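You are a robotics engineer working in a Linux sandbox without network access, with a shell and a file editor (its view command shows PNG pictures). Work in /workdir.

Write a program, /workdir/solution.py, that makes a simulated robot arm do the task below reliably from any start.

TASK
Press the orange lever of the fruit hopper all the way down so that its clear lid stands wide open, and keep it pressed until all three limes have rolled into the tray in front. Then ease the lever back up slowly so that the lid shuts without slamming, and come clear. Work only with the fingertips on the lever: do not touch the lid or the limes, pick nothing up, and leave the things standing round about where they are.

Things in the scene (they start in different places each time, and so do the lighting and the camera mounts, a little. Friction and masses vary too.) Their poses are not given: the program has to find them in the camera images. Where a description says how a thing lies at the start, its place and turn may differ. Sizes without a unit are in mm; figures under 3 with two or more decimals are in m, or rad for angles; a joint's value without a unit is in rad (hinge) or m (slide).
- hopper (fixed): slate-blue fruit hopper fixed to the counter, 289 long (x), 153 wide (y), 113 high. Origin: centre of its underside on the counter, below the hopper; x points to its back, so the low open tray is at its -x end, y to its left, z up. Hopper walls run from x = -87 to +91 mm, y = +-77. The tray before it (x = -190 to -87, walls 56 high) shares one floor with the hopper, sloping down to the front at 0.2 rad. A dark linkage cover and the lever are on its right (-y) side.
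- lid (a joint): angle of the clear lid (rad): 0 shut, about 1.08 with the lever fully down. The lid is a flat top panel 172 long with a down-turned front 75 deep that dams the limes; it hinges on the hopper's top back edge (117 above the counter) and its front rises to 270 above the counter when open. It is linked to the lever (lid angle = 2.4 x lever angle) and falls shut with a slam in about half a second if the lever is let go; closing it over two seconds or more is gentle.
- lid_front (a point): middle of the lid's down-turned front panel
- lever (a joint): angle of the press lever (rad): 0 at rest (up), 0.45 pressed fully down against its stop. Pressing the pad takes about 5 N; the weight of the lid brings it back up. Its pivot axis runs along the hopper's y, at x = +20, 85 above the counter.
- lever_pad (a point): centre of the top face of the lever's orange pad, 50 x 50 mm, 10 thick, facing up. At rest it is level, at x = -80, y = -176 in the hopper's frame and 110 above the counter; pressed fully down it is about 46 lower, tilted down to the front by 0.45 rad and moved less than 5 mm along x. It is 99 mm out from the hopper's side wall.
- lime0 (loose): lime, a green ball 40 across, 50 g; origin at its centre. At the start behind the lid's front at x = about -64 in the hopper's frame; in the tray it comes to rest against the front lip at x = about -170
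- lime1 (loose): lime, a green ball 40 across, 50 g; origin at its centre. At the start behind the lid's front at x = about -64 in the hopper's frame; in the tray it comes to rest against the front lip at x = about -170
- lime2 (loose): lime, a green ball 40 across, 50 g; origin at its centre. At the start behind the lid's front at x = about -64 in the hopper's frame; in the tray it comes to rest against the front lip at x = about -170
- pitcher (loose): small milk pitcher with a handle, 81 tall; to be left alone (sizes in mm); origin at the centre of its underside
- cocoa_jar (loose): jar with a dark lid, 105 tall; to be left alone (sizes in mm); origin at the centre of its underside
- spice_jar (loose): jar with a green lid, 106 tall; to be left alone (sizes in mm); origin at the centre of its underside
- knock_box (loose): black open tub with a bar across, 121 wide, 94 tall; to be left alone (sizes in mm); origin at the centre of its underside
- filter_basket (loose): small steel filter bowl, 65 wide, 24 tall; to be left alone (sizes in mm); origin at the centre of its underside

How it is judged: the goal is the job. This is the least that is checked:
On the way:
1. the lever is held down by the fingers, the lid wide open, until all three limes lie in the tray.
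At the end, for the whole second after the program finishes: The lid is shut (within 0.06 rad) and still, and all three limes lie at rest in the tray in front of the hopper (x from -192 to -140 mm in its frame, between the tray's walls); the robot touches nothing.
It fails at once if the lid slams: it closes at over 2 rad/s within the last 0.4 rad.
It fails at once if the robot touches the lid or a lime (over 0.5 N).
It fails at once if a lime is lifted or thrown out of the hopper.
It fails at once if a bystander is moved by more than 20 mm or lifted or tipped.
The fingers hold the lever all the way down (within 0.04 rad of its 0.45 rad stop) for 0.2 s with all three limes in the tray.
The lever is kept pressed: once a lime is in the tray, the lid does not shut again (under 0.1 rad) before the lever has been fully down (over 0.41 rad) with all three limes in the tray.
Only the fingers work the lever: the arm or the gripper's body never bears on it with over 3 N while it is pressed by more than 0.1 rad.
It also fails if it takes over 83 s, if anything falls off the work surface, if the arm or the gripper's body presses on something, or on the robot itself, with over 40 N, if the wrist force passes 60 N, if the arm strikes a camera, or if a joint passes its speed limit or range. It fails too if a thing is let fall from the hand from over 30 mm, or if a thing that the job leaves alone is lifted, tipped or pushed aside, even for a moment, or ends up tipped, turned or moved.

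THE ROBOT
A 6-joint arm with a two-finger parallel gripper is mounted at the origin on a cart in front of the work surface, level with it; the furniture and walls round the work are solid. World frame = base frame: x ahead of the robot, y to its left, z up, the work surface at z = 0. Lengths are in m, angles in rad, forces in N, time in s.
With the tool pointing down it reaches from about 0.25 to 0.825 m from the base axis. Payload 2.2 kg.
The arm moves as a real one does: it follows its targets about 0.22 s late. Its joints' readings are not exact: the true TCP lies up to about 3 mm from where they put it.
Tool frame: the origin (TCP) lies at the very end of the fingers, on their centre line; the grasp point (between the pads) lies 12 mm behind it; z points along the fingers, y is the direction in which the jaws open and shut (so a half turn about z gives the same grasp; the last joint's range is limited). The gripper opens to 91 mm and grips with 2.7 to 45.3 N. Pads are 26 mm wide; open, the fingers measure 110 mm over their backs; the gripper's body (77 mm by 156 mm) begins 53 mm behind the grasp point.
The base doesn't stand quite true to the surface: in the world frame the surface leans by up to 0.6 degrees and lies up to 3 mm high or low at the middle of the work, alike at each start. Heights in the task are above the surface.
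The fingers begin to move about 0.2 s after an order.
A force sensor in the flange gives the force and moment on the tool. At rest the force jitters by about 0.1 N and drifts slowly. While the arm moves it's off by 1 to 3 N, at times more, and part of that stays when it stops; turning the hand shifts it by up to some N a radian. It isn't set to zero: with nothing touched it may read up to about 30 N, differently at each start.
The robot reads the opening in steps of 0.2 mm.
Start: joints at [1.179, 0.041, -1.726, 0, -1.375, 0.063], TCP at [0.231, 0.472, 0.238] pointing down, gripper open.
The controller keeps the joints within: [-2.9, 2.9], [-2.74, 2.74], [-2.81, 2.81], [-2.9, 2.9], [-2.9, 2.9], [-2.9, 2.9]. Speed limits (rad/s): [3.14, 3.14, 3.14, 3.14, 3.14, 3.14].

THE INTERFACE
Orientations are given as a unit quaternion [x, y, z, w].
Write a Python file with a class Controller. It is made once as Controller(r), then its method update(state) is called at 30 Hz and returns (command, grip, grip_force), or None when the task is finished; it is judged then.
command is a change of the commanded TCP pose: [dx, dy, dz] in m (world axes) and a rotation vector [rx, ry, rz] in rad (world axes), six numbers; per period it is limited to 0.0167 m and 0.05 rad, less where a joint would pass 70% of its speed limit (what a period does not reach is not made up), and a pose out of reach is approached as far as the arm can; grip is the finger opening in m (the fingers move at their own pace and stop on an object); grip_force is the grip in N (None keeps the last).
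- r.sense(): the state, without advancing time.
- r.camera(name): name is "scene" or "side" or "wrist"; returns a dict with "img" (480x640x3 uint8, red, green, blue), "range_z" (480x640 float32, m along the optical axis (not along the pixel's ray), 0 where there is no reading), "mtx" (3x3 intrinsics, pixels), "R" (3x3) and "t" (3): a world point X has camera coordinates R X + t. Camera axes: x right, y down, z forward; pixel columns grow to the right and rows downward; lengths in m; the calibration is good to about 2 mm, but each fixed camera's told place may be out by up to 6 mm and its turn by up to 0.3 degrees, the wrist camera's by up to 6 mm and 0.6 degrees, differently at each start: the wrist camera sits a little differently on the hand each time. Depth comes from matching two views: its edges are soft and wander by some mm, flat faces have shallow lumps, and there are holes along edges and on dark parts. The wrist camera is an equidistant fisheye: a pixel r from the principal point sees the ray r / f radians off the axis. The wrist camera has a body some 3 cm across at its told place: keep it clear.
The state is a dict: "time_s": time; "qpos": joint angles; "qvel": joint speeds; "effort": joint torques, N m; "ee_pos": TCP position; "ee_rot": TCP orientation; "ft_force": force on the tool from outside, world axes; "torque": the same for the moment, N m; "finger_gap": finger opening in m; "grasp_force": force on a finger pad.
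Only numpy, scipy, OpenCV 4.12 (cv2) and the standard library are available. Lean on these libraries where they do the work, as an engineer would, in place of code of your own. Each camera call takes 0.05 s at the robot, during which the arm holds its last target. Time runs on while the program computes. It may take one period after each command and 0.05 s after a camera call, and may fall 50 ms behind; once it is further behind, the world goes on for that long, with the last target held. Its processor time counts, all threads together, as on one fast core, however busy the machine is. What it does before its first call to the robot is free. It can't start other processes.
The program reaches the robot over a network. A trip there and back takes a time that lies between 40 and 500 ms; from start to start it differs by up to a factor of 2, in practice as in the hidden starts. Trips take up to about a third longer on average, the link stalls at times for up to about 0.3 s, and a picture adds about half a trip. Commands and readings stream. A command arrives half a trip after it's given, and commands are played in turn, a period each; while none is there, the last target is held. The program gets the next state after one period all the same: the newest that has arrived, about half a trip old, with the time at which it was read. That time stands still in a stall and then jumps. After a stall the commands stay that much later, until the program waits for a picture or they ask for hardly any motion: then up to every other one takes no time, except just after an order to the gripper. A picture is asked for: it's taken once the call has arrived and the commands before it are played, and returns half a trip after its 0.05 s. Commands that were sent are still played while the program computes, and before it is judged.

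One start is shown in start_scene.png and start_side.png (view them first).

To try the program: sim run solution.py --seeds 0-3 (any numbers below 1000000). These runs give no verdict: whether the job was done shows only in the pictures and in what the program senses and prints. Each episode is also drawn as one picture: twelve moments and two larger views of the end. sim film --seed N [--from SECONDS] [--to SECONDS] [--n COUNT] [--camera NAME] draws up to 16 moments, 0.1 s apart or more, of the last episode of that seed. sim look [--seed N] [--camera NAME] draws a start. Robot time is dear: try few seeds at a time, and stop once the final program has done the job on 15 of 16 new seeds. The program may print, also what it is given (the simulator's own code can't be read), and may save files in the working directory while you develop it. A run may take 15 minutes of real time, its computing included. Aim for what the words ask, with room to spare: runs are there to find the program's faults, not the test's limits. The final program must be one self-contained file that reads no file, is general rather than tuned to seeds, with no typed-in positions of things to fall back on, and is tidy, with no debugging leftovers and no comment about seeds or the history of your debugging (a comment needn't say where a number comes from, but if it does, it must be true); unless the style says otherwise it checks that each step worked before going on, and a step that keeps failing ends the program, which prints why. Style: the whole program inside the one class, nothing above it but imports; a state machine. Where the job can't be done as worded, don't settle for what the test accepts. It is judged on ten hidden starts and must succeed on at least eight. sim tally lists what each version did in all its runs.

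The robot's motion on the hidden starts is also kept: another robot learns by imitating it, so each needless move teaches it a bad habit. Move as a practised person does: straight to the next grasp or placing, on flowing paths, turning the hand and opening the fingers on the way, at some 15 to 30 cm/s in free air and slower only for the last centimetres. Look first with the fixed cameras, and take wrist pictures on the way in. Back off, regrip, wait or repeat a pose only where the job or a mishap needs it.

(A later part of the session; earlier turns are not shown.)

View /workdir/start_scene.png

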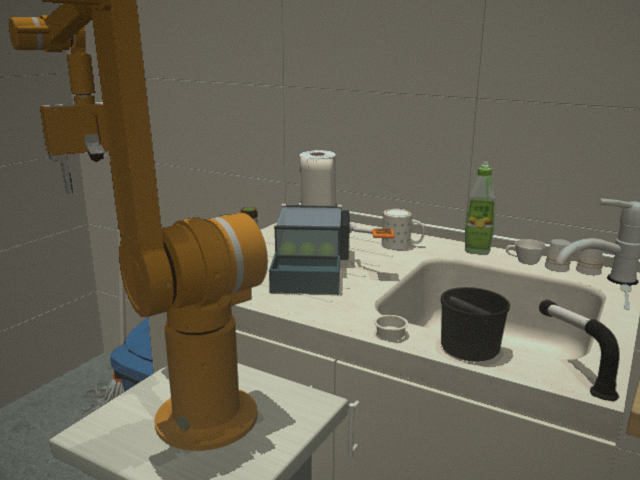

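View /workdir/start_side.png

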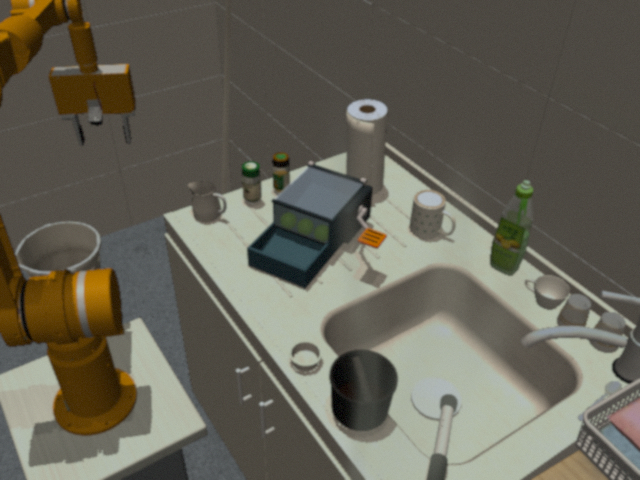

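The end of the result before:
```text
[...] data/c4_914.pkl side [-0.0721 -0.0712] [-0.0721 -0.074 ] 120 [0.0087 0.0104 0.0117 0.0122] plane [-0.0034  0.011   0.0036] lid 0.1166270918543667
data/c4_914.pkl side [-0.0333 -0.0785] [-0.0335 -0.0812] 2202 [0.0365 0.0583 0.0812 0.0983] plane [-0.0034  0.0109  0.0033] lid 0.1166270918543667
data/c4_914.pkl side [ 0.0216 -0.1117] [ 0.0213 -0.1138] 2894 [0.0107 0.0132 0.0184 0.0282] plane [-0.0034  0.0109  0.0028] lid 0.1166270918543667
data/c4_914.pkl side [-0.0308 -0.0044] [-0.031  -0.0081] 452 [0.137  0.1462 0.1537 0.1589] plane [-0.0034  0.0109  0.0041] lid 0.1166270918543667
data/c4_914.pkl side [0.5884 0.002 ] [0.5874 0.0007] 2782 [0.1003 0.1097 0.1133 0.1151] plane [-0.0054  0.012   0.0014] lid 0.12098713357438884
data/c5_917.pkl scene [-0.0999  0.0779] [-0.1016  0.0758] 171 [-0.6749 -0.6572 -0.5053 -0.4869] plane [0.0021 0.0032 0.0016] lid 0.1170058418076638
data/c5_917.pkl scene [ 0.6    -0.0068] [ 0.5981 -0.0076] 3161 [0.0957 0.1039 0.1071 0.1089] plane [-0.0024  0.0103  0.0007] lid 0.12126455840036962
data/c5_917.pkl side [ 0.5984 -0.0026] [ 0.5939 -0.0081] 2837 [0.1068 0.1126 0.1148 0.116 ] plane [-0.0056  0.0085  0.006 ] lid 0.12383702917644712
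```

```bash
cd /workdir; cat > dev/exp.py <<'E'
import numpy as np, cv2, pickle, os
from scipy.optimize import least_squares
from scipy.spatial.transform import Rotation as Ro
def rays(c,uv):
    K=c['mtx'];d=np.c_[(uv-K[:2,2])/np.diag(K)[:2],np.ones(len(uv))]
    return -c['R'].T@c['t'], d@c['R']
def cloud(c,step=2):
    v,u=np.nonzero(c['range_z'][::step,::step]>0);v*=step;u*=step
    o,d=rays(c,np.c_[u,v].astype(float))
    return o+d*c['range_z'][v,u,None],c['img'][v,u]
def pad(c):
    hsv=cv2.cvtColor(c['img'],cv2.COLOR_RGB2HSV)
    m=cv2.inRange(hsv,(5,130,70),(16,255,255))
    m=cv2.morphologyEx(m,cv2.MORPH_CLOSE,np.ones((3,3),np.uint8))
    for k in cv2.findContours(m,cv2.RETR_EXTERNAL,cv2.CHAIN_APPROX_NONE)[0]:
        h=cv2.convexHull(k)
        if cv2.contourArea(h)<40: continue
        o,d=rays(c,h[:,0].astype(float)); p=o+d*((.105-o[2])/d[:,2:])
        M=cv2.moments((p[:,:2]*1000).astype(np.float32))
        xy=np.array([M['m10'],M['m01']])/M['m00']/1000
        if 2000<M['m00']<4500 and .3<np.linalg.norm(xy)<.8: return xy
def dist(P,xy,a):
    q=(P[:,:2]-xy)@np.array([[np.cos(a),-np.sin(a)],[np.sin(a),np.cos(a)]])+[-.08,-.176]
    q=np.c_[q,P[:,2]]
    def box(lo,hi):
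        lo=np.array(lo);hi=np.array(hi);d=np.abs(q-(lo+hi)/2)-(hi-lo)/2
        return np.linalg.norm(np.maximum(d,0),axis=1)+np.minimum(d.max(1),0)
    return np.minimum(np.abs(box([-.087,-.077,-.1],[.091,.077,.119])),np.maximum(box([-.19,-.077,-.1],[-.087,.077,.056]),0))
def hopper(c,xy):
    P,col=cloud(c);col=col.astype(int)
    P=P[(P[:,2]>.015)&(P[:,2]<.13)&(np.linalg.norm(P[:,:2]-xy,axis=1)<.33)&(col[:,2]>col[:,0])][::3]
    A=np.arange(-np.pi,np.pi,.1);a=A[np.argmin([np.minimum(dist(P,xy,a),.02).sum() for a in A])]
    w=least_squares(lambda w:dist(P,w[:2],w[2]),[*xy,a],loss='cauchy',f_scale=.003,max_nfev=15).x
    return w,(dist(P,w[:2],w[2])<.006).sum(),len(P)
class Controller:
    def __init__(s,r):
        s.r=r;s.g=s.run();s.log=[];s.pics={};next(s.g)
    def update(s,st):
        s.st=st
        if not hasattr(s,'p'): s.p=st['ee_pos'].copy();s.R=Ro.from_quat(st['ee_rot'])
        s.log.append(np.r_[st['time_s'],s.p,st['ee_pos'],st['ft_force'],st['torque'],st['finger_gap'],st['qpos']])
        try: p,R=next(s.g)
        except StopIteration:
            pickle.dump((np.array(s.log),s.pics),open('/workdir/data/e_%d.pkl'%os.getpid(),'wb'));print(os.getpid());return None
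        c=np.r_[p-s.p,(R*s.R.inv()).as_rotvec()];s.p=p;s.R=R
        return c,0.,20.
    def pic(s,k,n): s.pics[k]=(s.r.camera(n),s.st,s.p.copy())
    def line(s,p,T):
        a=s.p.copy();n=int(T*30)
        for i in range(1,n+1): yield a+(p-a)*i/n,s.R
    def run(s):
        yield
        s.pic('side','side');s.pic('scene','scene')
        a=pad(s.pics['side'][0]);b=pad(s.pics['scene'][0]);xy=(a+b)/2
        w=hopper(s.pics['side'][0],a);print(a,b,w,hopper(s.pics['scene'][0],b));yaw=w[0][2];s.pics['est']=(xy,yaw)
        R1=Ro.from_euler('z',yaw-np.pi/2)*Ro.from_euler('x',np.pi);R0=s.R;rv=(R1*R0.inv()).as_rotvec()
        p0=s.p.copy();p2=np.r_[xy,.16];p1=np.r_[xy,.24];n=110
        for i in range(1,n+1):
            u=i/n;u=u*u*(3-2*u)
            yield (1-u)**2*p0+2*u*(1-u)*p1+u*u*p2,Ro.from_rotvec(rv*u)*R0
        s.pic('w0','wrist')
        yield from s.line(s.p,.6)
        s.pic('w1','wrist')
        f0=s.st['ft_force'][2]
        yield from s.line(np.r_[xy,.12],.8)
        yield from s.line(np.r_[xy,.076],2)
        while s.st['ft_force'][2]-f0<12 and s.p[2]>.05: yield s.p-[0,0,.003/30],s.R
        yield from s.line(s.p,1)
        for n in('side','scene','wrist'): s.pic('d'+n,n)
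        yield from s.line(np.r_[xy,.12],4)
        yield from s.line(np.r_[xy,.19],.8)
        yield from s.line(s.p,1)
        for n in('side','scene','wrist'): s.pic('e'+n,n)
E
python3 - <<'E'
import sys;sys.path.insert(0,'dev')
from exp import *
import glob,time
for f in sorted(glob.glob('data/c*.pkl')):
    d=pickle.load(open(f,'rb'))
    for n in('scene','side'):
        t=time.time();a=pad(d[n]);print(a,hopper(d[n],a),time.time()-t)
E
sim run dev/exp.py --seeds 2-3
```

```text
[ 0.55409068 -0.03498501] (array([ 0.54505537, -0.04098776,  0.26681303]), np.int64(422), 624) 0.11009502410888672
[ 0.5534508  -0.04001011] (array([ 0.544597  , -0.04589238,  0.24441038]), np.int64(545), 716) 0.11112689971923828
[ 0.52475667 -0.01177834] (array([ 5.09894238e-01, -1.88009548e-02,  4.13963433e-04]), np.int64(383), 566) 0.10504889488220215
[ 0.53094324 -0.00838095] (array([ 0.5052719 , -0.02184982, -0.04859611]), np.int64(510), 804) 0.1063687801361084
[ 0.57867099 -0.01893104] (array([ 0.57858113, -0.03139652,  0.50086039]), np.int64(354), 502) 0.07976531982421875
[ 0.57533678 -0.02432292] (array([ 0.56650113, -0.03046567,  0.43202475]), np.int64(585), 722) 0.07107019424438477
[0.51940958 0.00360539] (array([ 0.49596658, -0.00644067, -0.04702434]), np.int64(321), 482) 0.0597071647644043
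[0.50836779 0.00416401] (array([ 0.49022173,  0.0076826 , -0.09593351]), np.int64(450), 718) 0.07326531410217285
[0.59144245 0.00810342] (array([0.58140412, 0.0048416 , 0.02131108]), np.int64(355), 423) 0.06865262985229492
[0.588397   0.00197999] (array([ 0.57749251, -0.00287392,  0.02290503]), np.int64(524), 642) 0.07932853698730469
[ 0.60004892 -0.00676351] (array([ 0.58502562, -0.0135165 ,  0.0984776 ]), np.int64(354), 479) 0.07750177383422852
[ 0.59835929 -0.00262481] (array([ 0.57830658, -0.01911058,  0.06947211]), np.int64(374), 635) 0.07237505912780762
seed 2: ran (24.87 s)
  peaks (forces smoothed over 0.04 s; joint_speed as a share of its limit): {'wrist_N': 23.5, 'joint_speed': 0.25}
  printed:
    [ 0.53088336 -0.00835052] [ 0.52470234 -0.01193425] (array([ 0.50787126, -0.01917061, -0.03959564]), np.int64(545), 806) (array([ 0.50467243, -0.0233511 , -0.0255338 ]), np.int64(345), 574)
    1042
seed 3: ran (24.79 s)
  peaks (forces smoothed over 0.04 s; joint_speed as a share of its limit): {'wrist_N': 22.53, 'joint_speed': 0.23}
  printed:
    [ 0.5532625  -0.04003123] [ 0.55401831 -0.03501121] (array([ 0.54579276, -0.04397053,  0.24372638]), np.int64(582), 730) (array([ 0.54130399, -0.04196024,  0.24781728]), np.int64(422), 619)
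    1043
seed 2 drawn, picture: /workdir/pics/film_8_2.png
seed 3 drawn, picture: /workdir/pics/film_8_3.png
2 run
```

View /workdir/pics/film_8_2.png

```bash
cd /workdir; cat > dev/v3.py <<'E'
import pickle,glob,numpy as np,cv2
np.set_printoptions(precision=2,suppress=True,linewidth=200)
rows=[]
for f in sorted(glob.glob('data/e_*.pkl')):
    L,p=pickle.load(open(f,'rb'))
    rows.append(np.hstack([p[k][0]['img'] for k in('w1','dwrist','dside')]));rows.append(np.hstack([p[k][0]['img'] for k in('dscene','escene','eside')]))
    print(f)
    for i in range(0,len(L),6):
        l=L[i];print(i,'%.2f'%l[0],l[1:4]*1000,(l[4:7]-l[1:4])*1000,l[7:10]-L[126,7:10],'%.4f'%l[13])
    print(L[-1,14:])
cv2.imwrite('pics/a.png',np.vstack(rows)[...,::-1])
E
python3 dev/v3.py; python3 -c "import matplotlib"
```

View /workdir/pics/a.png

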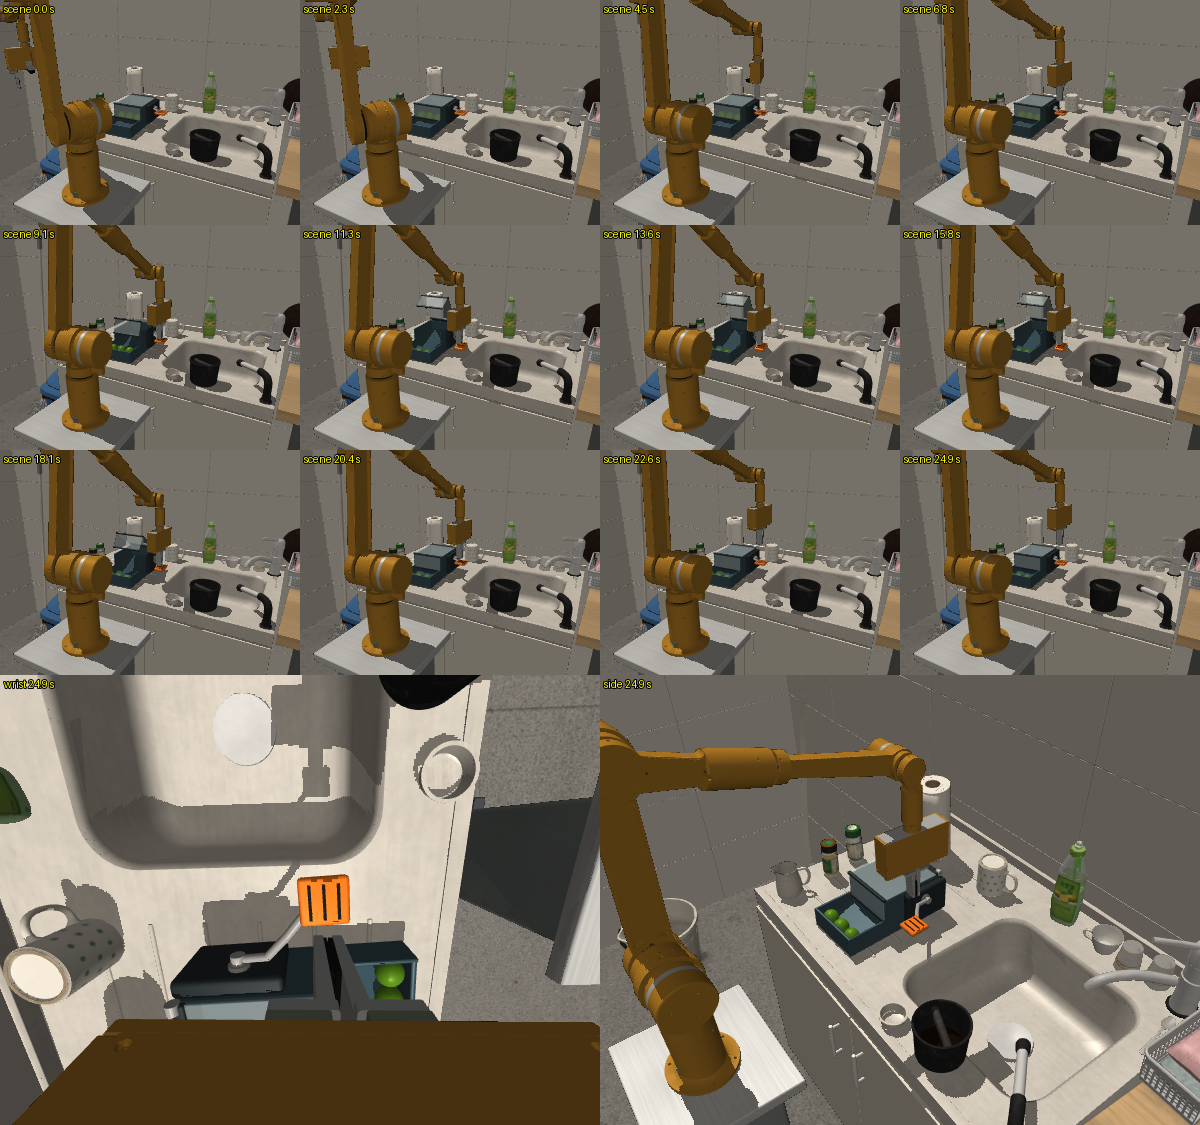

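```text
data/e_1042.pkl
0 0.00 [230.42 471.27 237.64] [0. 0. 0.] [ 3.47 -0.87 -0.19] 0.0913
6 1.20 [235.51 463.03 237.67] [-5.09  8.24 -0.04] [ 3.3  -0.82 -0.29] 0.0913
12 1.41 [249.78 439.93 237.7 ] [-19.36  31.34  -0.07] [ 3.38 -0.95 -0.07] 0.0913
18 1.61 [271.46 404.83 237.55] [-40.89  66.37   0.08] [ 3.5  -0.71 -0.17] 0.0909
24 1.81 [298.57 360.94 236.99] [-61.53 101.26   1.92] [ 3.66 -0.4  -1.11] 0.0720
30 1.93 [329.09 311.54 235.76] [-84.57 138.03   3.02] [ 1.92 -0.76 -0.42] 0.0582
36 2.22 [361.06 259.78 233.63] [-90.8  148.98   5.07] [ 3.16 -0.15 -0.99] 0.0267
42 2.42 [392.71 208.54 230.42] [-98.28 162.46   7.89] [ 1.53 -0.16  0.06] 0.0047
48 2.57 [422.54 160.26 226.04] [-106.22  176.38   11.58] [ 2.8  -1.51  0.85] 0.0004
54 2.80 [449.34 116.87 220.45] [-96.76 161.03  15.12] [ 1.72 -1.73 -2.29] 0.0004
60 2.99 [472.29  79.7  213.75] [-90.68 148.38  19.19] [ 3.15 -2.53 -0.12] 0.0004
66 3.15 [490.95  49.51 206.11] [-86.27 139.    25.03] [ 3.12 -2.41  1.12] 0.0004
72 3.42 [505.21  26.41 197.84] [-67.29 100.71  22.45] [ 1.65 -1.81  0.36] 0.0004
78 3.62 [515.34  10.02 189.29] [-54.    78.85  24.84] [ 0.33 -3.09  0.09] 0.0004
84 3.82 [521.86  -0.55 180.95] [-41.21  57.7   25.9 ] [ 0.81 -0.9   0.84] 0.0004
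90 4.03 [525.53  -6.49 173.32] [-29.23  37.98  25.19] [ 1.74 -1.72 -1.03] 0.0004
96 4.22 [527.2   -9.19 166.95] [-20.04  22.88  23.15] [ 0.67 -0.71 -0.07] 0.0004
102 4.42 [527.73 -10.03 162.4 ] [-13.33  11.86  19.39] [-0.49 -0.82 -0.32] 0.0004
108 4.62 [527.79 -10.14 160.16] [-9.1   4.96 13.95] [ 0.25 -1.32  0.38] 0.0004
114 5.57 [527.79 -10.14 160.  ] [-1.35 -0.27 -0.34] [-0.05  0.13  0.13] 0.0004
120 5.74 [527.79 -10.14 160.  ] [-0.25 -0.22  0.52] [ 0.35 -0.17  0.16] 0.0004
126 5.96 [527.79 -10.14 160.  ] [ 0.04 -0.25  0.7 ] [0. 0. 0.] 0.0004
132 6.72 [527.79 -10.14 153.33] [0.21 0.22 7.51] [ 0.02 -0.09 -0.14] 0.0004
138 6.86 [527.79 -10.14 143.33] [ 0.21  0.24 17.51] [ 0.14 -0.18 -0.02] 0.0004
144 7.15 [527.79 -10.14 133.33] [ 0.89  0.27 27.13] [0.57 0.03 0.43] 0.0004
150 7.34 [527.79 -10.14 123.33] [ 3.98  0.41 33.89] [-0.42  0.09 -0.03] 0.0004
156 7.57 [527.79 -10.14 117.07] [ 1.89  0.33 28.25] [ 0.38 -0.21  0.43] 0.0004
162 7.78 [527.79 -10.14 112.67] [ 0.71  0.28 21.29] [ 0.02  0.4  -0.46] 0.0004
168 7.93 [527.79 -10.14 108.27] [ 0.39  0.26 17.68] [ 0.   -0.69 -0.09] 0.0004
174 8.13 [527.79 -10.14 103.87] [ 0.23  0.26 15.23] [ 0.31 -0.1   0.38] 0.0004
180 8.36 [527.79 -10.14  99.47] [ 0.28  0.27 14.3 ] [ 0.06 -0.2  -0.14] 0.0004
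186 8.57 [527.79 -10.14  95.07] [ 0.25  0.27 14.03] [ 0.57 -0.46  0.89] 0.0004
192 8.77 [527.79 -10.14  90.67] [-0.38  0.22 15.61] [-5.14 -0.78  7.24] 0.0004
198 8.96 [527.79 -10.14  86.27] [-1.35  0.19 15.58] [-7.08 -0.31  7.65] 0.0004
204 9.16 [527.79 -10.14  81.87] [-2.09  0.17 15.22] [-7.51 -0.68  7.11] 0.0004
210 9.36 [527.79 -10.14  77.47] [-2.39  0.17 15.07] [-7.78  0.01  7.36] 0.0004
216 9.49 [527.79 -10.14  75.6 ] [-2.63  0.17 13.78] [-8.17 -0.2   6.29] 0.0004
222 9.70 [527.79 -10.14  75.  ] [-2.8   0.17  9.55] [-7.54  0.08  5.74] 0.0004
228 9.95 [527.79 -10.14  74.4 ] [-2.69  0.2   4.5 ] [-7.03  0.59  3.82] 0.0004
234 10.17 [527.79 -10.14  73.8 ] [-2.49  0.22  2.2 ] [-5.92  0.76  3.24] 0.0004
240 10.34 [527.79 -10.14  73.2 ] [-2.42  0.23  2.09] [-5.94  0.75  3.21] 0.0004
246 10.55 [527.79 -10.14  72.6 ] [-2.36  0.23  1.95] [-5.7   0.96  2.81] 0.0004
252 10.74 [527.79 -10.14  72.  ] [-2.29  0.23  1.97] [-5.51  1.07  2.73] 0.0004
258 10.96 [527.79 -10.14  71.4 ] [-2.21  0.25  1.8 ] [-5.11  0.57  2.69] 0.0004
264 11.17 [527.79 -10.14  70.8 ] [-2.14  0.25  1.76] [-5.16  0.88  2.74] 0.0004
270 11.35 [527.79 -10.14  70.2 ] [-2.09  0.25  1.88] [-4.96  0.77  2.8 ] 0.0004
276 11.48 [527.79 -10.14  69.6 ] [-2.03  0.25  2.09] [-4.87  0.87  2.76] 0.0004
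282 11.73 [527.79 -10.14  69.  ] [-1.95  0.26  1.97] [-4.6   0.82  2.54] 0.0004
288 11.93 [527.79 -10.14  68.4 ] [-1.87  0.26  2.02] [-4.31  0.83  2.77] 0.0004
294 12.17 [527.79 -10.14  67.8 ] [-1.77  0.26  1.96] [-4.65  1.42  3.31] 0.0004
300 12.34 [527.79 -10.14  67.2 ] [-1.75  0.28  2.42] [-5.82  1.23  5.96] 0.0004
306 12.57 [527.79 -10.14  66.6 ] [-1.76  0.27  2.89] [-6.21  1.32  8.39] 0.0004
312 12.77 [527.79 -10.14  66.  ] [-1.73  0.28  3.36] [-7.65  1.54 11.53] 0.0004
318 12.97 [527.79 -10.14  65.9 ] [-1.68  0.28  3.35] [-9.14  1.41 14.66] 0.0004
324 13.17 [527.79 -10.14  65.9 ] [-1.66  0.28  3.23] [-10.59   1.55  17.6 ] 0.0004
330 13.36 [527.79 -10.14  65.9 ] [-1.63  0.28  3.15] [-11.95   1.5   19.64] 0.0004
336 13.49 [527.79 -10.14  65.9 ] [-1.63  0.28  3.15] [-11.94   1.51  19.73] 0.0004
342 13.72 [527.79 -10.14  65.9 ] [-1.63  0.28  3.15] [-11.86   1.46  19.91] 0.0004
348 15.86 [527.79 -10.14  68.15] [-1.61  0.28  0.9 ] [-12.12   1.64  19.87] 0.0004
354 16.06 [527.79 -10.14  70.86] [-1.62  0.27 -1.81] [-12.01   1.7   19.96] 0.0004
360 16.25 [527.79 -10.14  73.56] [-1.62  0.27 -4.51] [-12.06   1.7   19.81] 0.0004
366 16.43 [527.79 -10.14  76.27] [-1.62  0.28 -7.22] [-11.84   1.71  20.01] 0.0004
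372 16.55 [527.79 -10.14  78.97] [-1.62  0.28 -9.93] [-11.82   1.62  19.9 ] 0.0004
378 16.79 [527.79 -10.14  81.68] [ -1.74   0.28 -12.3 ] [-7.29  1.33 11.03] 0.0004
384 17.05 [527.79 -10.14  84.38] [ -2.15   0.24 -13.63] [-0.64  1.    1.76] 0.0004
390 17.19 [527.79 -10.14  87.09] [ -2.64   0.21 -13.36] [-0.22  0.9   2.14] 0.0004
396 17.40 [527.79 -10.14  89.79] [ -2.69   0.21 -11.63] [-5.45  0.96  2.56] 0.0004
402 17.66 [527.79 -10.14  92.5 ] [ -2.79   0.18 -10.72] [-6.31  0.26  3.1 ] 0.0004
408 17.82 [527.79 -10.14  95.2 ] [ -2.81   0.18 -11.12] [-6.33  0.67  3.6 ] 0.0004
414 18.06 [527.79 -10.14  97.91] [ -2.74   0.17 -10.55] [-6.56  0.1   4.37] 0.0004
420 18.15 [527.79 -10.14 100.61] [ -2.68   0.17 -11.94] [-6.46  0.16  4.17] 0.0004
426 18.46 [527.79 -10.14 103.32] [ -2.33   0.17 -10.18] [-6.26  0.22  5.33] 0.0004
432 18.58 [527.79 -10.14 106.02] [ -2.14   0.17 -11.06] [-6.2   0.27  5.16] 0.0004
438 18.81 [527.79 -10.14 108.73] [ -1.67   0.18 -10.41] [-5.19 -0.12  5.69] 0.0004
444 18.97 [527.79 -10.14 111.43] [ -1.27   0.2  -10.74] [-4.63  0.23  5.42] 0.0004
450 19.22 [527.79 -10.14 114.14] [-0.49  0.21 -9.66] [-3.26 -0.5   5.41] 0.0004
456 19.41 [527.79 -10.14 116.84] [ 0.22  0.24 -9.45] [-1.68 -0.62  4.71] 0.0004
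462 19.66 [527.79 -10.14 119.55] [-0.36  0.25 -9.94] [ 0.56 -0.11 -0.58] 0.0004
468 19.85 [527.79 -10.14 134.58] [  0.06   0.26 -21.66] [ 0.11 -0.58 -0.57] 0.0004
474 20.04 [527.79 -10.14 152.08] [  0.2    0.26 -36.19] [ 0.37 -0.06 -0.63] 0.0004
480 20.25 [527.79 -10.14 169.58] [  0.2    0.26 -50.76] [ 0.6  -0.09 -0.73] 0.0004
486 20.45 [527.79 -10.14 187.08] [ -0.03   0.25 -59.76] [ 0.44 -0.29 -0.22] 0.0004
492 20.64 [527.79 -10.14 190.  ] [  0.39   0.26 -47.19] [ 0.37  0.56 -0.45] 0.0004
498 20.86 [527.79 -10.14 190.  ] [  0.37   0.26 -28.61] [ 0.28 -0.95 -0.82] 0.0004
504 21.04 [527.79 -10.14 190.  ] [  0.34   0.24 -12.69] [0.28 0.96 0.4 ] 0.0004
510 21.26 [527.79 -10.14 190.  ] [ 0.51  0.33 -1.22] [-0.04  0.22 -0.3 ] 0.0004
516 21.43 [527.79 -10.14 190.  ] [0.11 0.51 0.12] [ 0.56 -0.18 -0.63] 0.0004
[ 0.04  0.08 -1.78 -0.   -1.28  1.66]
data/e_1043.pkl
0 0.00 [230.42 471.27 237.63] [0. 0. 0.] [0.89 2.22 0.36] 0.0913
6 1.09 [235.96 462.56 237.67] [-5.54  8.7  -0.05] [1.   2.14 0.41] 0.0913
12 1.27 [251.47 438.14 237.7 ] [-21.04  33.13  -0.07] [0.9  2.41 0.43] 0.0913
18 1.48 [275.03 401.05 237.55] [-44.43  70.13   0.1 ] [ 1.02  2.31 -0.07] 0.0888
24 1.71 [304.5  354.67 236.98] [-66.22 105.83   1.99] [1.2  2.44 0.68] 0.0656
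30 1.91 [337.67 302.45 235.75] [-83.4  132.68   3.03] [ 0.86  1.59 -0.84] 0.0434
36 2.11 [372.42 247.75 233.62] [-94.64 151.61   5.13] [-0.67  2.91  0.72] 0.0211
42 2.29 [406.82 193.59 230.42] [-102.05  164.74    7.89] [2.22 2.07 0.47] 0.0022
48 2.52 [439.24 142.57 226.04] [-97.34 158.22  10.89] [-0.27  1.55  0.53] 0.0004
54 2.71 [468.37  96.71 220.45] [-94.2  151.79  14.36] [ 1.64  1.36 -0.88] 0.0004
60 2.88 [493.32  57.43 213.75] [-92.23 145.52  19.72] [ 1.31  0.05 -0.74] 0.0004
66 3.10 [513.59  25.52 206.11] [-80.2  118.8   18.51] [-1.42  0.66 -0.6 ] 0.0004
72 3.31 [529.1    1.11 197.84] [-66.01  96.12  21.37] [ 1.57 -0.48  0.39] 0.0004
78 3.48 [540.1  -16.21 189.29] [-55.47  79.07  24.25] [0.97 0.99 0.72] 0.0004
84 3.69 [547.2  -27.38 180.95] [-43.36  59.35  25.78] [1.38 0.72 0.54] 0.0004
90 3.85 [551.19 -33.66 173.32] [-34.72  45.68  27.44] [ 0.17 -0.36 -0.06] 0.0004
96 4.08 [553.   -36.51 166.95] [-22.53  26.32  24.47] [-0.02 -0.4   0.2 ] 0.0004
102 4.29 [553.57 -37.41 162.4 ] [-14.24  13.13  20.  ] [ 1.27 -0.16  0.55] 0.0004
108 4.49 [553.64 -37.52 160.16] [-9.53  5.66 14.51] [0.01 0.41 0.44] 0.0004
114 5.36 [553.64 -37.52 160.  ] [-0.74 -0.25  0.53] [-0.06 -0.06  0.01] 0.0004
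120 5.56 [553.64 -37.52 160.  ] [-0.16 -0.25  0.66] [-0.   -0.1  -0.21] 0.0004
126 5.74 [553.64 -37.52 160.  ] [ 0.03 -0.25  0.75] [0. 0. 0.] 0.0004
132 6.53 [553.64 -37.52 153.33] [0.19 0.17 7.5 ] [-0.18 -0.06  0.24] 0.0004
138 6.71 [553.64 -37.52 143.33] [ 0.19  0.23 17.52] [ 0.04 -0.12 -0.03] 0.0004
144 6.90 [553.64 -37.52 133.33] [ 0.76  0.22 27.21] [ 0.02 -0.1  -0.21] 0.0004
150 7.10 [553.64 -37.52 123.33] [ 4.01  0.2  33.72] [ 0.35 -0.24  0.45] 0.0004
156 7.31 [553.64 -37.52 117.07] [ 2.04  0.22 28.51] [-0.55 -0.76 -0.5 ] 0.0004
162 7.49 [553.64 -37.52 112.67] [ 0.82  0.24 22.67] [ 0.18 -0.51  0.18] 0.0004
168 7.64 [553.64 -37.52 108.27] [ 0.4   0.24 19.48] [-0.34 -0.4   0.11] 0.0004
174 7.90 [553.64 -37.52 103.87] [ 0.26  0.25 15.49] [-0.57 -0.47  0.65] 0.0004
180 8.12 [553.64 -37.52  99.47] [ 0.26  0.25 14.65] [-0.15 -0.64  0.49] 0.0004
186 8.32 [553.64 -37.52  95.07] [ 0.23  0.25 14.57] [-0.14 -0.47  0.19] 0.0004
192 8.45 [553.64 -37.52  90.67] [ 0.05  0.19 17.06] [-3.9  -1.65  6.67] 0.0004
198 8.70 [553.64 -37.52  86.27] [-1.06  0.06 15.73] [-5.68 -4.21  6.5 ] 0.0004
204 8.92 [553.64 -37.52  81.87] [-1.68  0.04 15.01] [-7.11 -5.24  6.25] 0.0004
210 9.11 [553.64 -37.52  77.47] [-1.84  0.11 14.98] [-6.67 -3.44  5.49] 0.0004
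216 9.33 [553.64 -37.52  75.6 ] [-2.19  0.07 11.56] [-7.55 -4.81  5.03] 0.0004
222 9.53 [553.64 -37.52  75.  ] [-2.25  0.09  7.57] [-6.94 -4.27  4.9 ] 0.0004
228 9.70 [553.64 -37.52  74.4 ] [-2.15  0.13  4.44] [-6.43 -3.64  3.71] 0.0004
234 9.93 [553.64 -37.52  73.8 ] [-1.99  0.17  2.2 ] [-5.2  -2.59  3.03] 0.0004
240 10.07 [553.64 -37.52  73.2 ] [-1.93  0.19  2.09] [-5.09 -1.87  2.84] 0.0004
246 10.31 [553.64 -37.52  72.6 ] [-1.86  0.2   1.87] [-5.32 -2.29  2.77] 0.0004
252 10.49 [553.64 -37.52  72.  ] [-1.8   0.21  1.92] [-5.6  -1.88  2.9 ] 0.0004
258 10.70 [553.64 -37.52  71.4 ] [-1.73  0.23  1.89] [-5.06 -1.58  2.52] 0.0004
264 10.93 [553.64 -37.52  70.8 ] [-1.65  0.24  1.82] [-5.32 -1.17  2.56] 0.0004
270 11.08 [553.64 -37.52  70.2 ] [-1.59  0.24  1.98] [-5.03 -0.88  2.13] 0.0004
276 11.29 [553.64 -37.52  69.6 ] [-1.5   0.25  2.  ] [-5.41 -0.75  2.26] 0.0004
282 11.44 [553.64 -37.52  69.  ] [-1.29  0.26  2.19] [-5.49 -0.6   1.93] 0.0004
288 11.71 [553.64 -37.52  68.4 ] [-0.93  0.27  2.2 ] [-5.62 -0.06  2.04] 0.0004
294 11.88 [553.64 -37.52  67.8 ] [-0.58  0.27  2.41] [-5.4  -0.26  1.94] 0.0004
300 12.13 [553.64 -37.52  67.2 ] [0.04 0.26 2.49] [-5.07 -0.26  1.67] 0.0004
306 12.34 [553.64 -37.52  66.6 ] [0.31 0.27 2.74] [-5.15 -0.52  1.71] 0.0004
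312 12.53 [553.64 -37.52  66.  ] [0.34 0.26 2.95] [-5.56 -0.02  4.68] 0.0004
318 12.69 [553.64 -37.52  65.4 ] [0.35 0.27 3.43] [-6.39  0.11  6.93] 0.0004
324 12.93 [553.64 -37.52  64.8 ] [0.38 0.27 3.87] [-7.68  0.03 10.06] 0.0004
330 13.12 [553.64 -37.52  64.4 ] [0.44 0.27 4.15] [-9.26  0.12 13.41] 0.0004
336 13.29 [553.64 -37.52  64.4 ] [0.45 0.26 4.08] [-9.89  0.24 14.98] 0.0004
342 13.53 [553.64 -37.52  64.4 ] [0.49 0.26 3.97] [-11.19   0.47  18.07] 0.0004
348 13.74 [553.64 -37.52  64.4 ] [0.5  0.25 3.94] [-11.68   0.49  19.14] 0.0004
354 13.89 [553.64 -37.52  64.4 ] [0.52 0.26 3.93] [-11.72   0.55  19.15] 0.0004
360 15.93 [553.64 -37.52  65.33] [0.51 0.25 3.01] [-12.04   0.57  19.42] 0.0004
366 16.12 [553.64 -37.52  68.11] [0.51 0.25 0.23] [-11.62   0.5   19.25] 0.0004
372 16.33 [553.64 -37.52  70.89] [ 0.51  0.26 -2.55] [-11.8    0.52  19.3 ] 0.0004
378 16.48 [553.64 -37.52  73.67] [ 0.51  0.25 -5.33] [-11.83   0.66  19.55] 0.0004
384 16.69 [553.64 -37.52  76.45] [ 0.51  0.26 -8.12] [-11.84   0.47  19.08] 0.0004
390 16.89 [553.64 -37.52  79.23] [  0.42   0.26 -10.72] [-9.    0.64 14.29] 0.0004
396 17.08 [553.64 -37.52  82.01] [  0.22   0.27 -13.03] [-3.1   0.38  4.06] 0.0004
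402 17.28 [553.64 -37.52  84.79] [ -1.18   0.26 -13.  ] [ 0.95 -0.84  1.2 ] 0.0004
408 17.52 [553.64 -37.52  87.57] [ -1.94   0.2  -10.11] [-2.5  -1.93  1.67] 0.0004
414 17.68 [553.64 -37.52  90.35] [ -1.91   0.16 -10.01] [-4.57 -2.63  2.9 ] 0.0004
420 17.88 [553.64 -37.52  93.13] [-1.74  0.18 -9.84] [-5.43 -1.72  2.71] 0.0004
426 18.11 [553.64 -37.52  95.91] [-1.69  0.18 -9.28] [-5.83 -2.65  3.05] 0.0004
432 18.30 [553.64 -37.52  98.69] [-1.55  0.18 -9.25] [-4.9  -1.73  3.74] 0.0004
438 18.48 [553.64 -37.52 101.47] [-1.37  0.21 -9.44] [-5.08 -1.64  3.6 ] 0.0004
444 18.68 [553.64 -37.52 104.25] [-1.04  0.23 -9.1 ] [-5.26 -0.3   3.79] 0.0004
450 18.90 [553.64 -37.52 107.03] [-0.55  0.3  -8.58] [-4.75  0.74  4.44] 0.0004
456 19.12 [553.64 -37.52 109.81] [ 0.03  0.45 -7.96] [-4.73  1.33  4.41] 0.0004
462 19.26 [553.64 -37.52 112.59] [ 0.44  0.56 -8.72] [-4.06  1.44  4.89] 0.0004
468 19.48 [553.64 -37.52 115.37] [ 1.13  0.75 -8.24] [-0.98  2.94  3.66] 0.0004
474 19.73 [553.64 -37.52 118.15] [ 0.16  0.59 -8.57] [ 0.15 -0.35  0.14] 0.0004
480 19.92 [553.64 -37.52 125.83] [ -0.14   0.61 -13.59] [-0.46 -0.19  0.19] 0.0004
486 20.11 [553.64 -37.52 143.33] [  0.2    0.61 -27.89] [-0.36 -0.38 -0.64] 0.0004
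492 20.32 [553.64 -37.52 160.83] [  0.18   0.61 -42.34] [-0.5  -0.08 -0.29] 0.0004
498 20.43 [553.64 -37.52 178.33] [ -0.1    0.6  -57.26] [-0.29 -0.42 -0.74] 0.0004
504 20.69 [553.64 -37.52 190.  ] [  0.31   0.6  -50.76] [-1.09 -0.93 -0.39] 0.0004
510 20.91 [553.64 -37.52 190.  ] [  0.35   0.59 -32.26] [ 0.27 -0.21  0.05] 0.0004
516 21.13 [553.64 -37.52 190.  ] [  0.32   0.58 -12.74] [0.48 0.17 0.13] 0.0004
522 21.32 [553.64 -37.52 190.  ] [ 0.59  0.59 -1.94] [ 0.02  0.02 -0.16] 0.0004
528 21.51 [553.64 -37.52 190.  ] [0.13 0.3  0.08] [ 0.15 -0.2  -0.12] 0.0004
[-0.01  0.15 -1.71 -0.   -1.29  1.32]
Traceback (most recent call last):
  File "<string>", line 1, in <module>
    import matplotlib
ModuleNotFoundError: No module named 'matplotlib'
```

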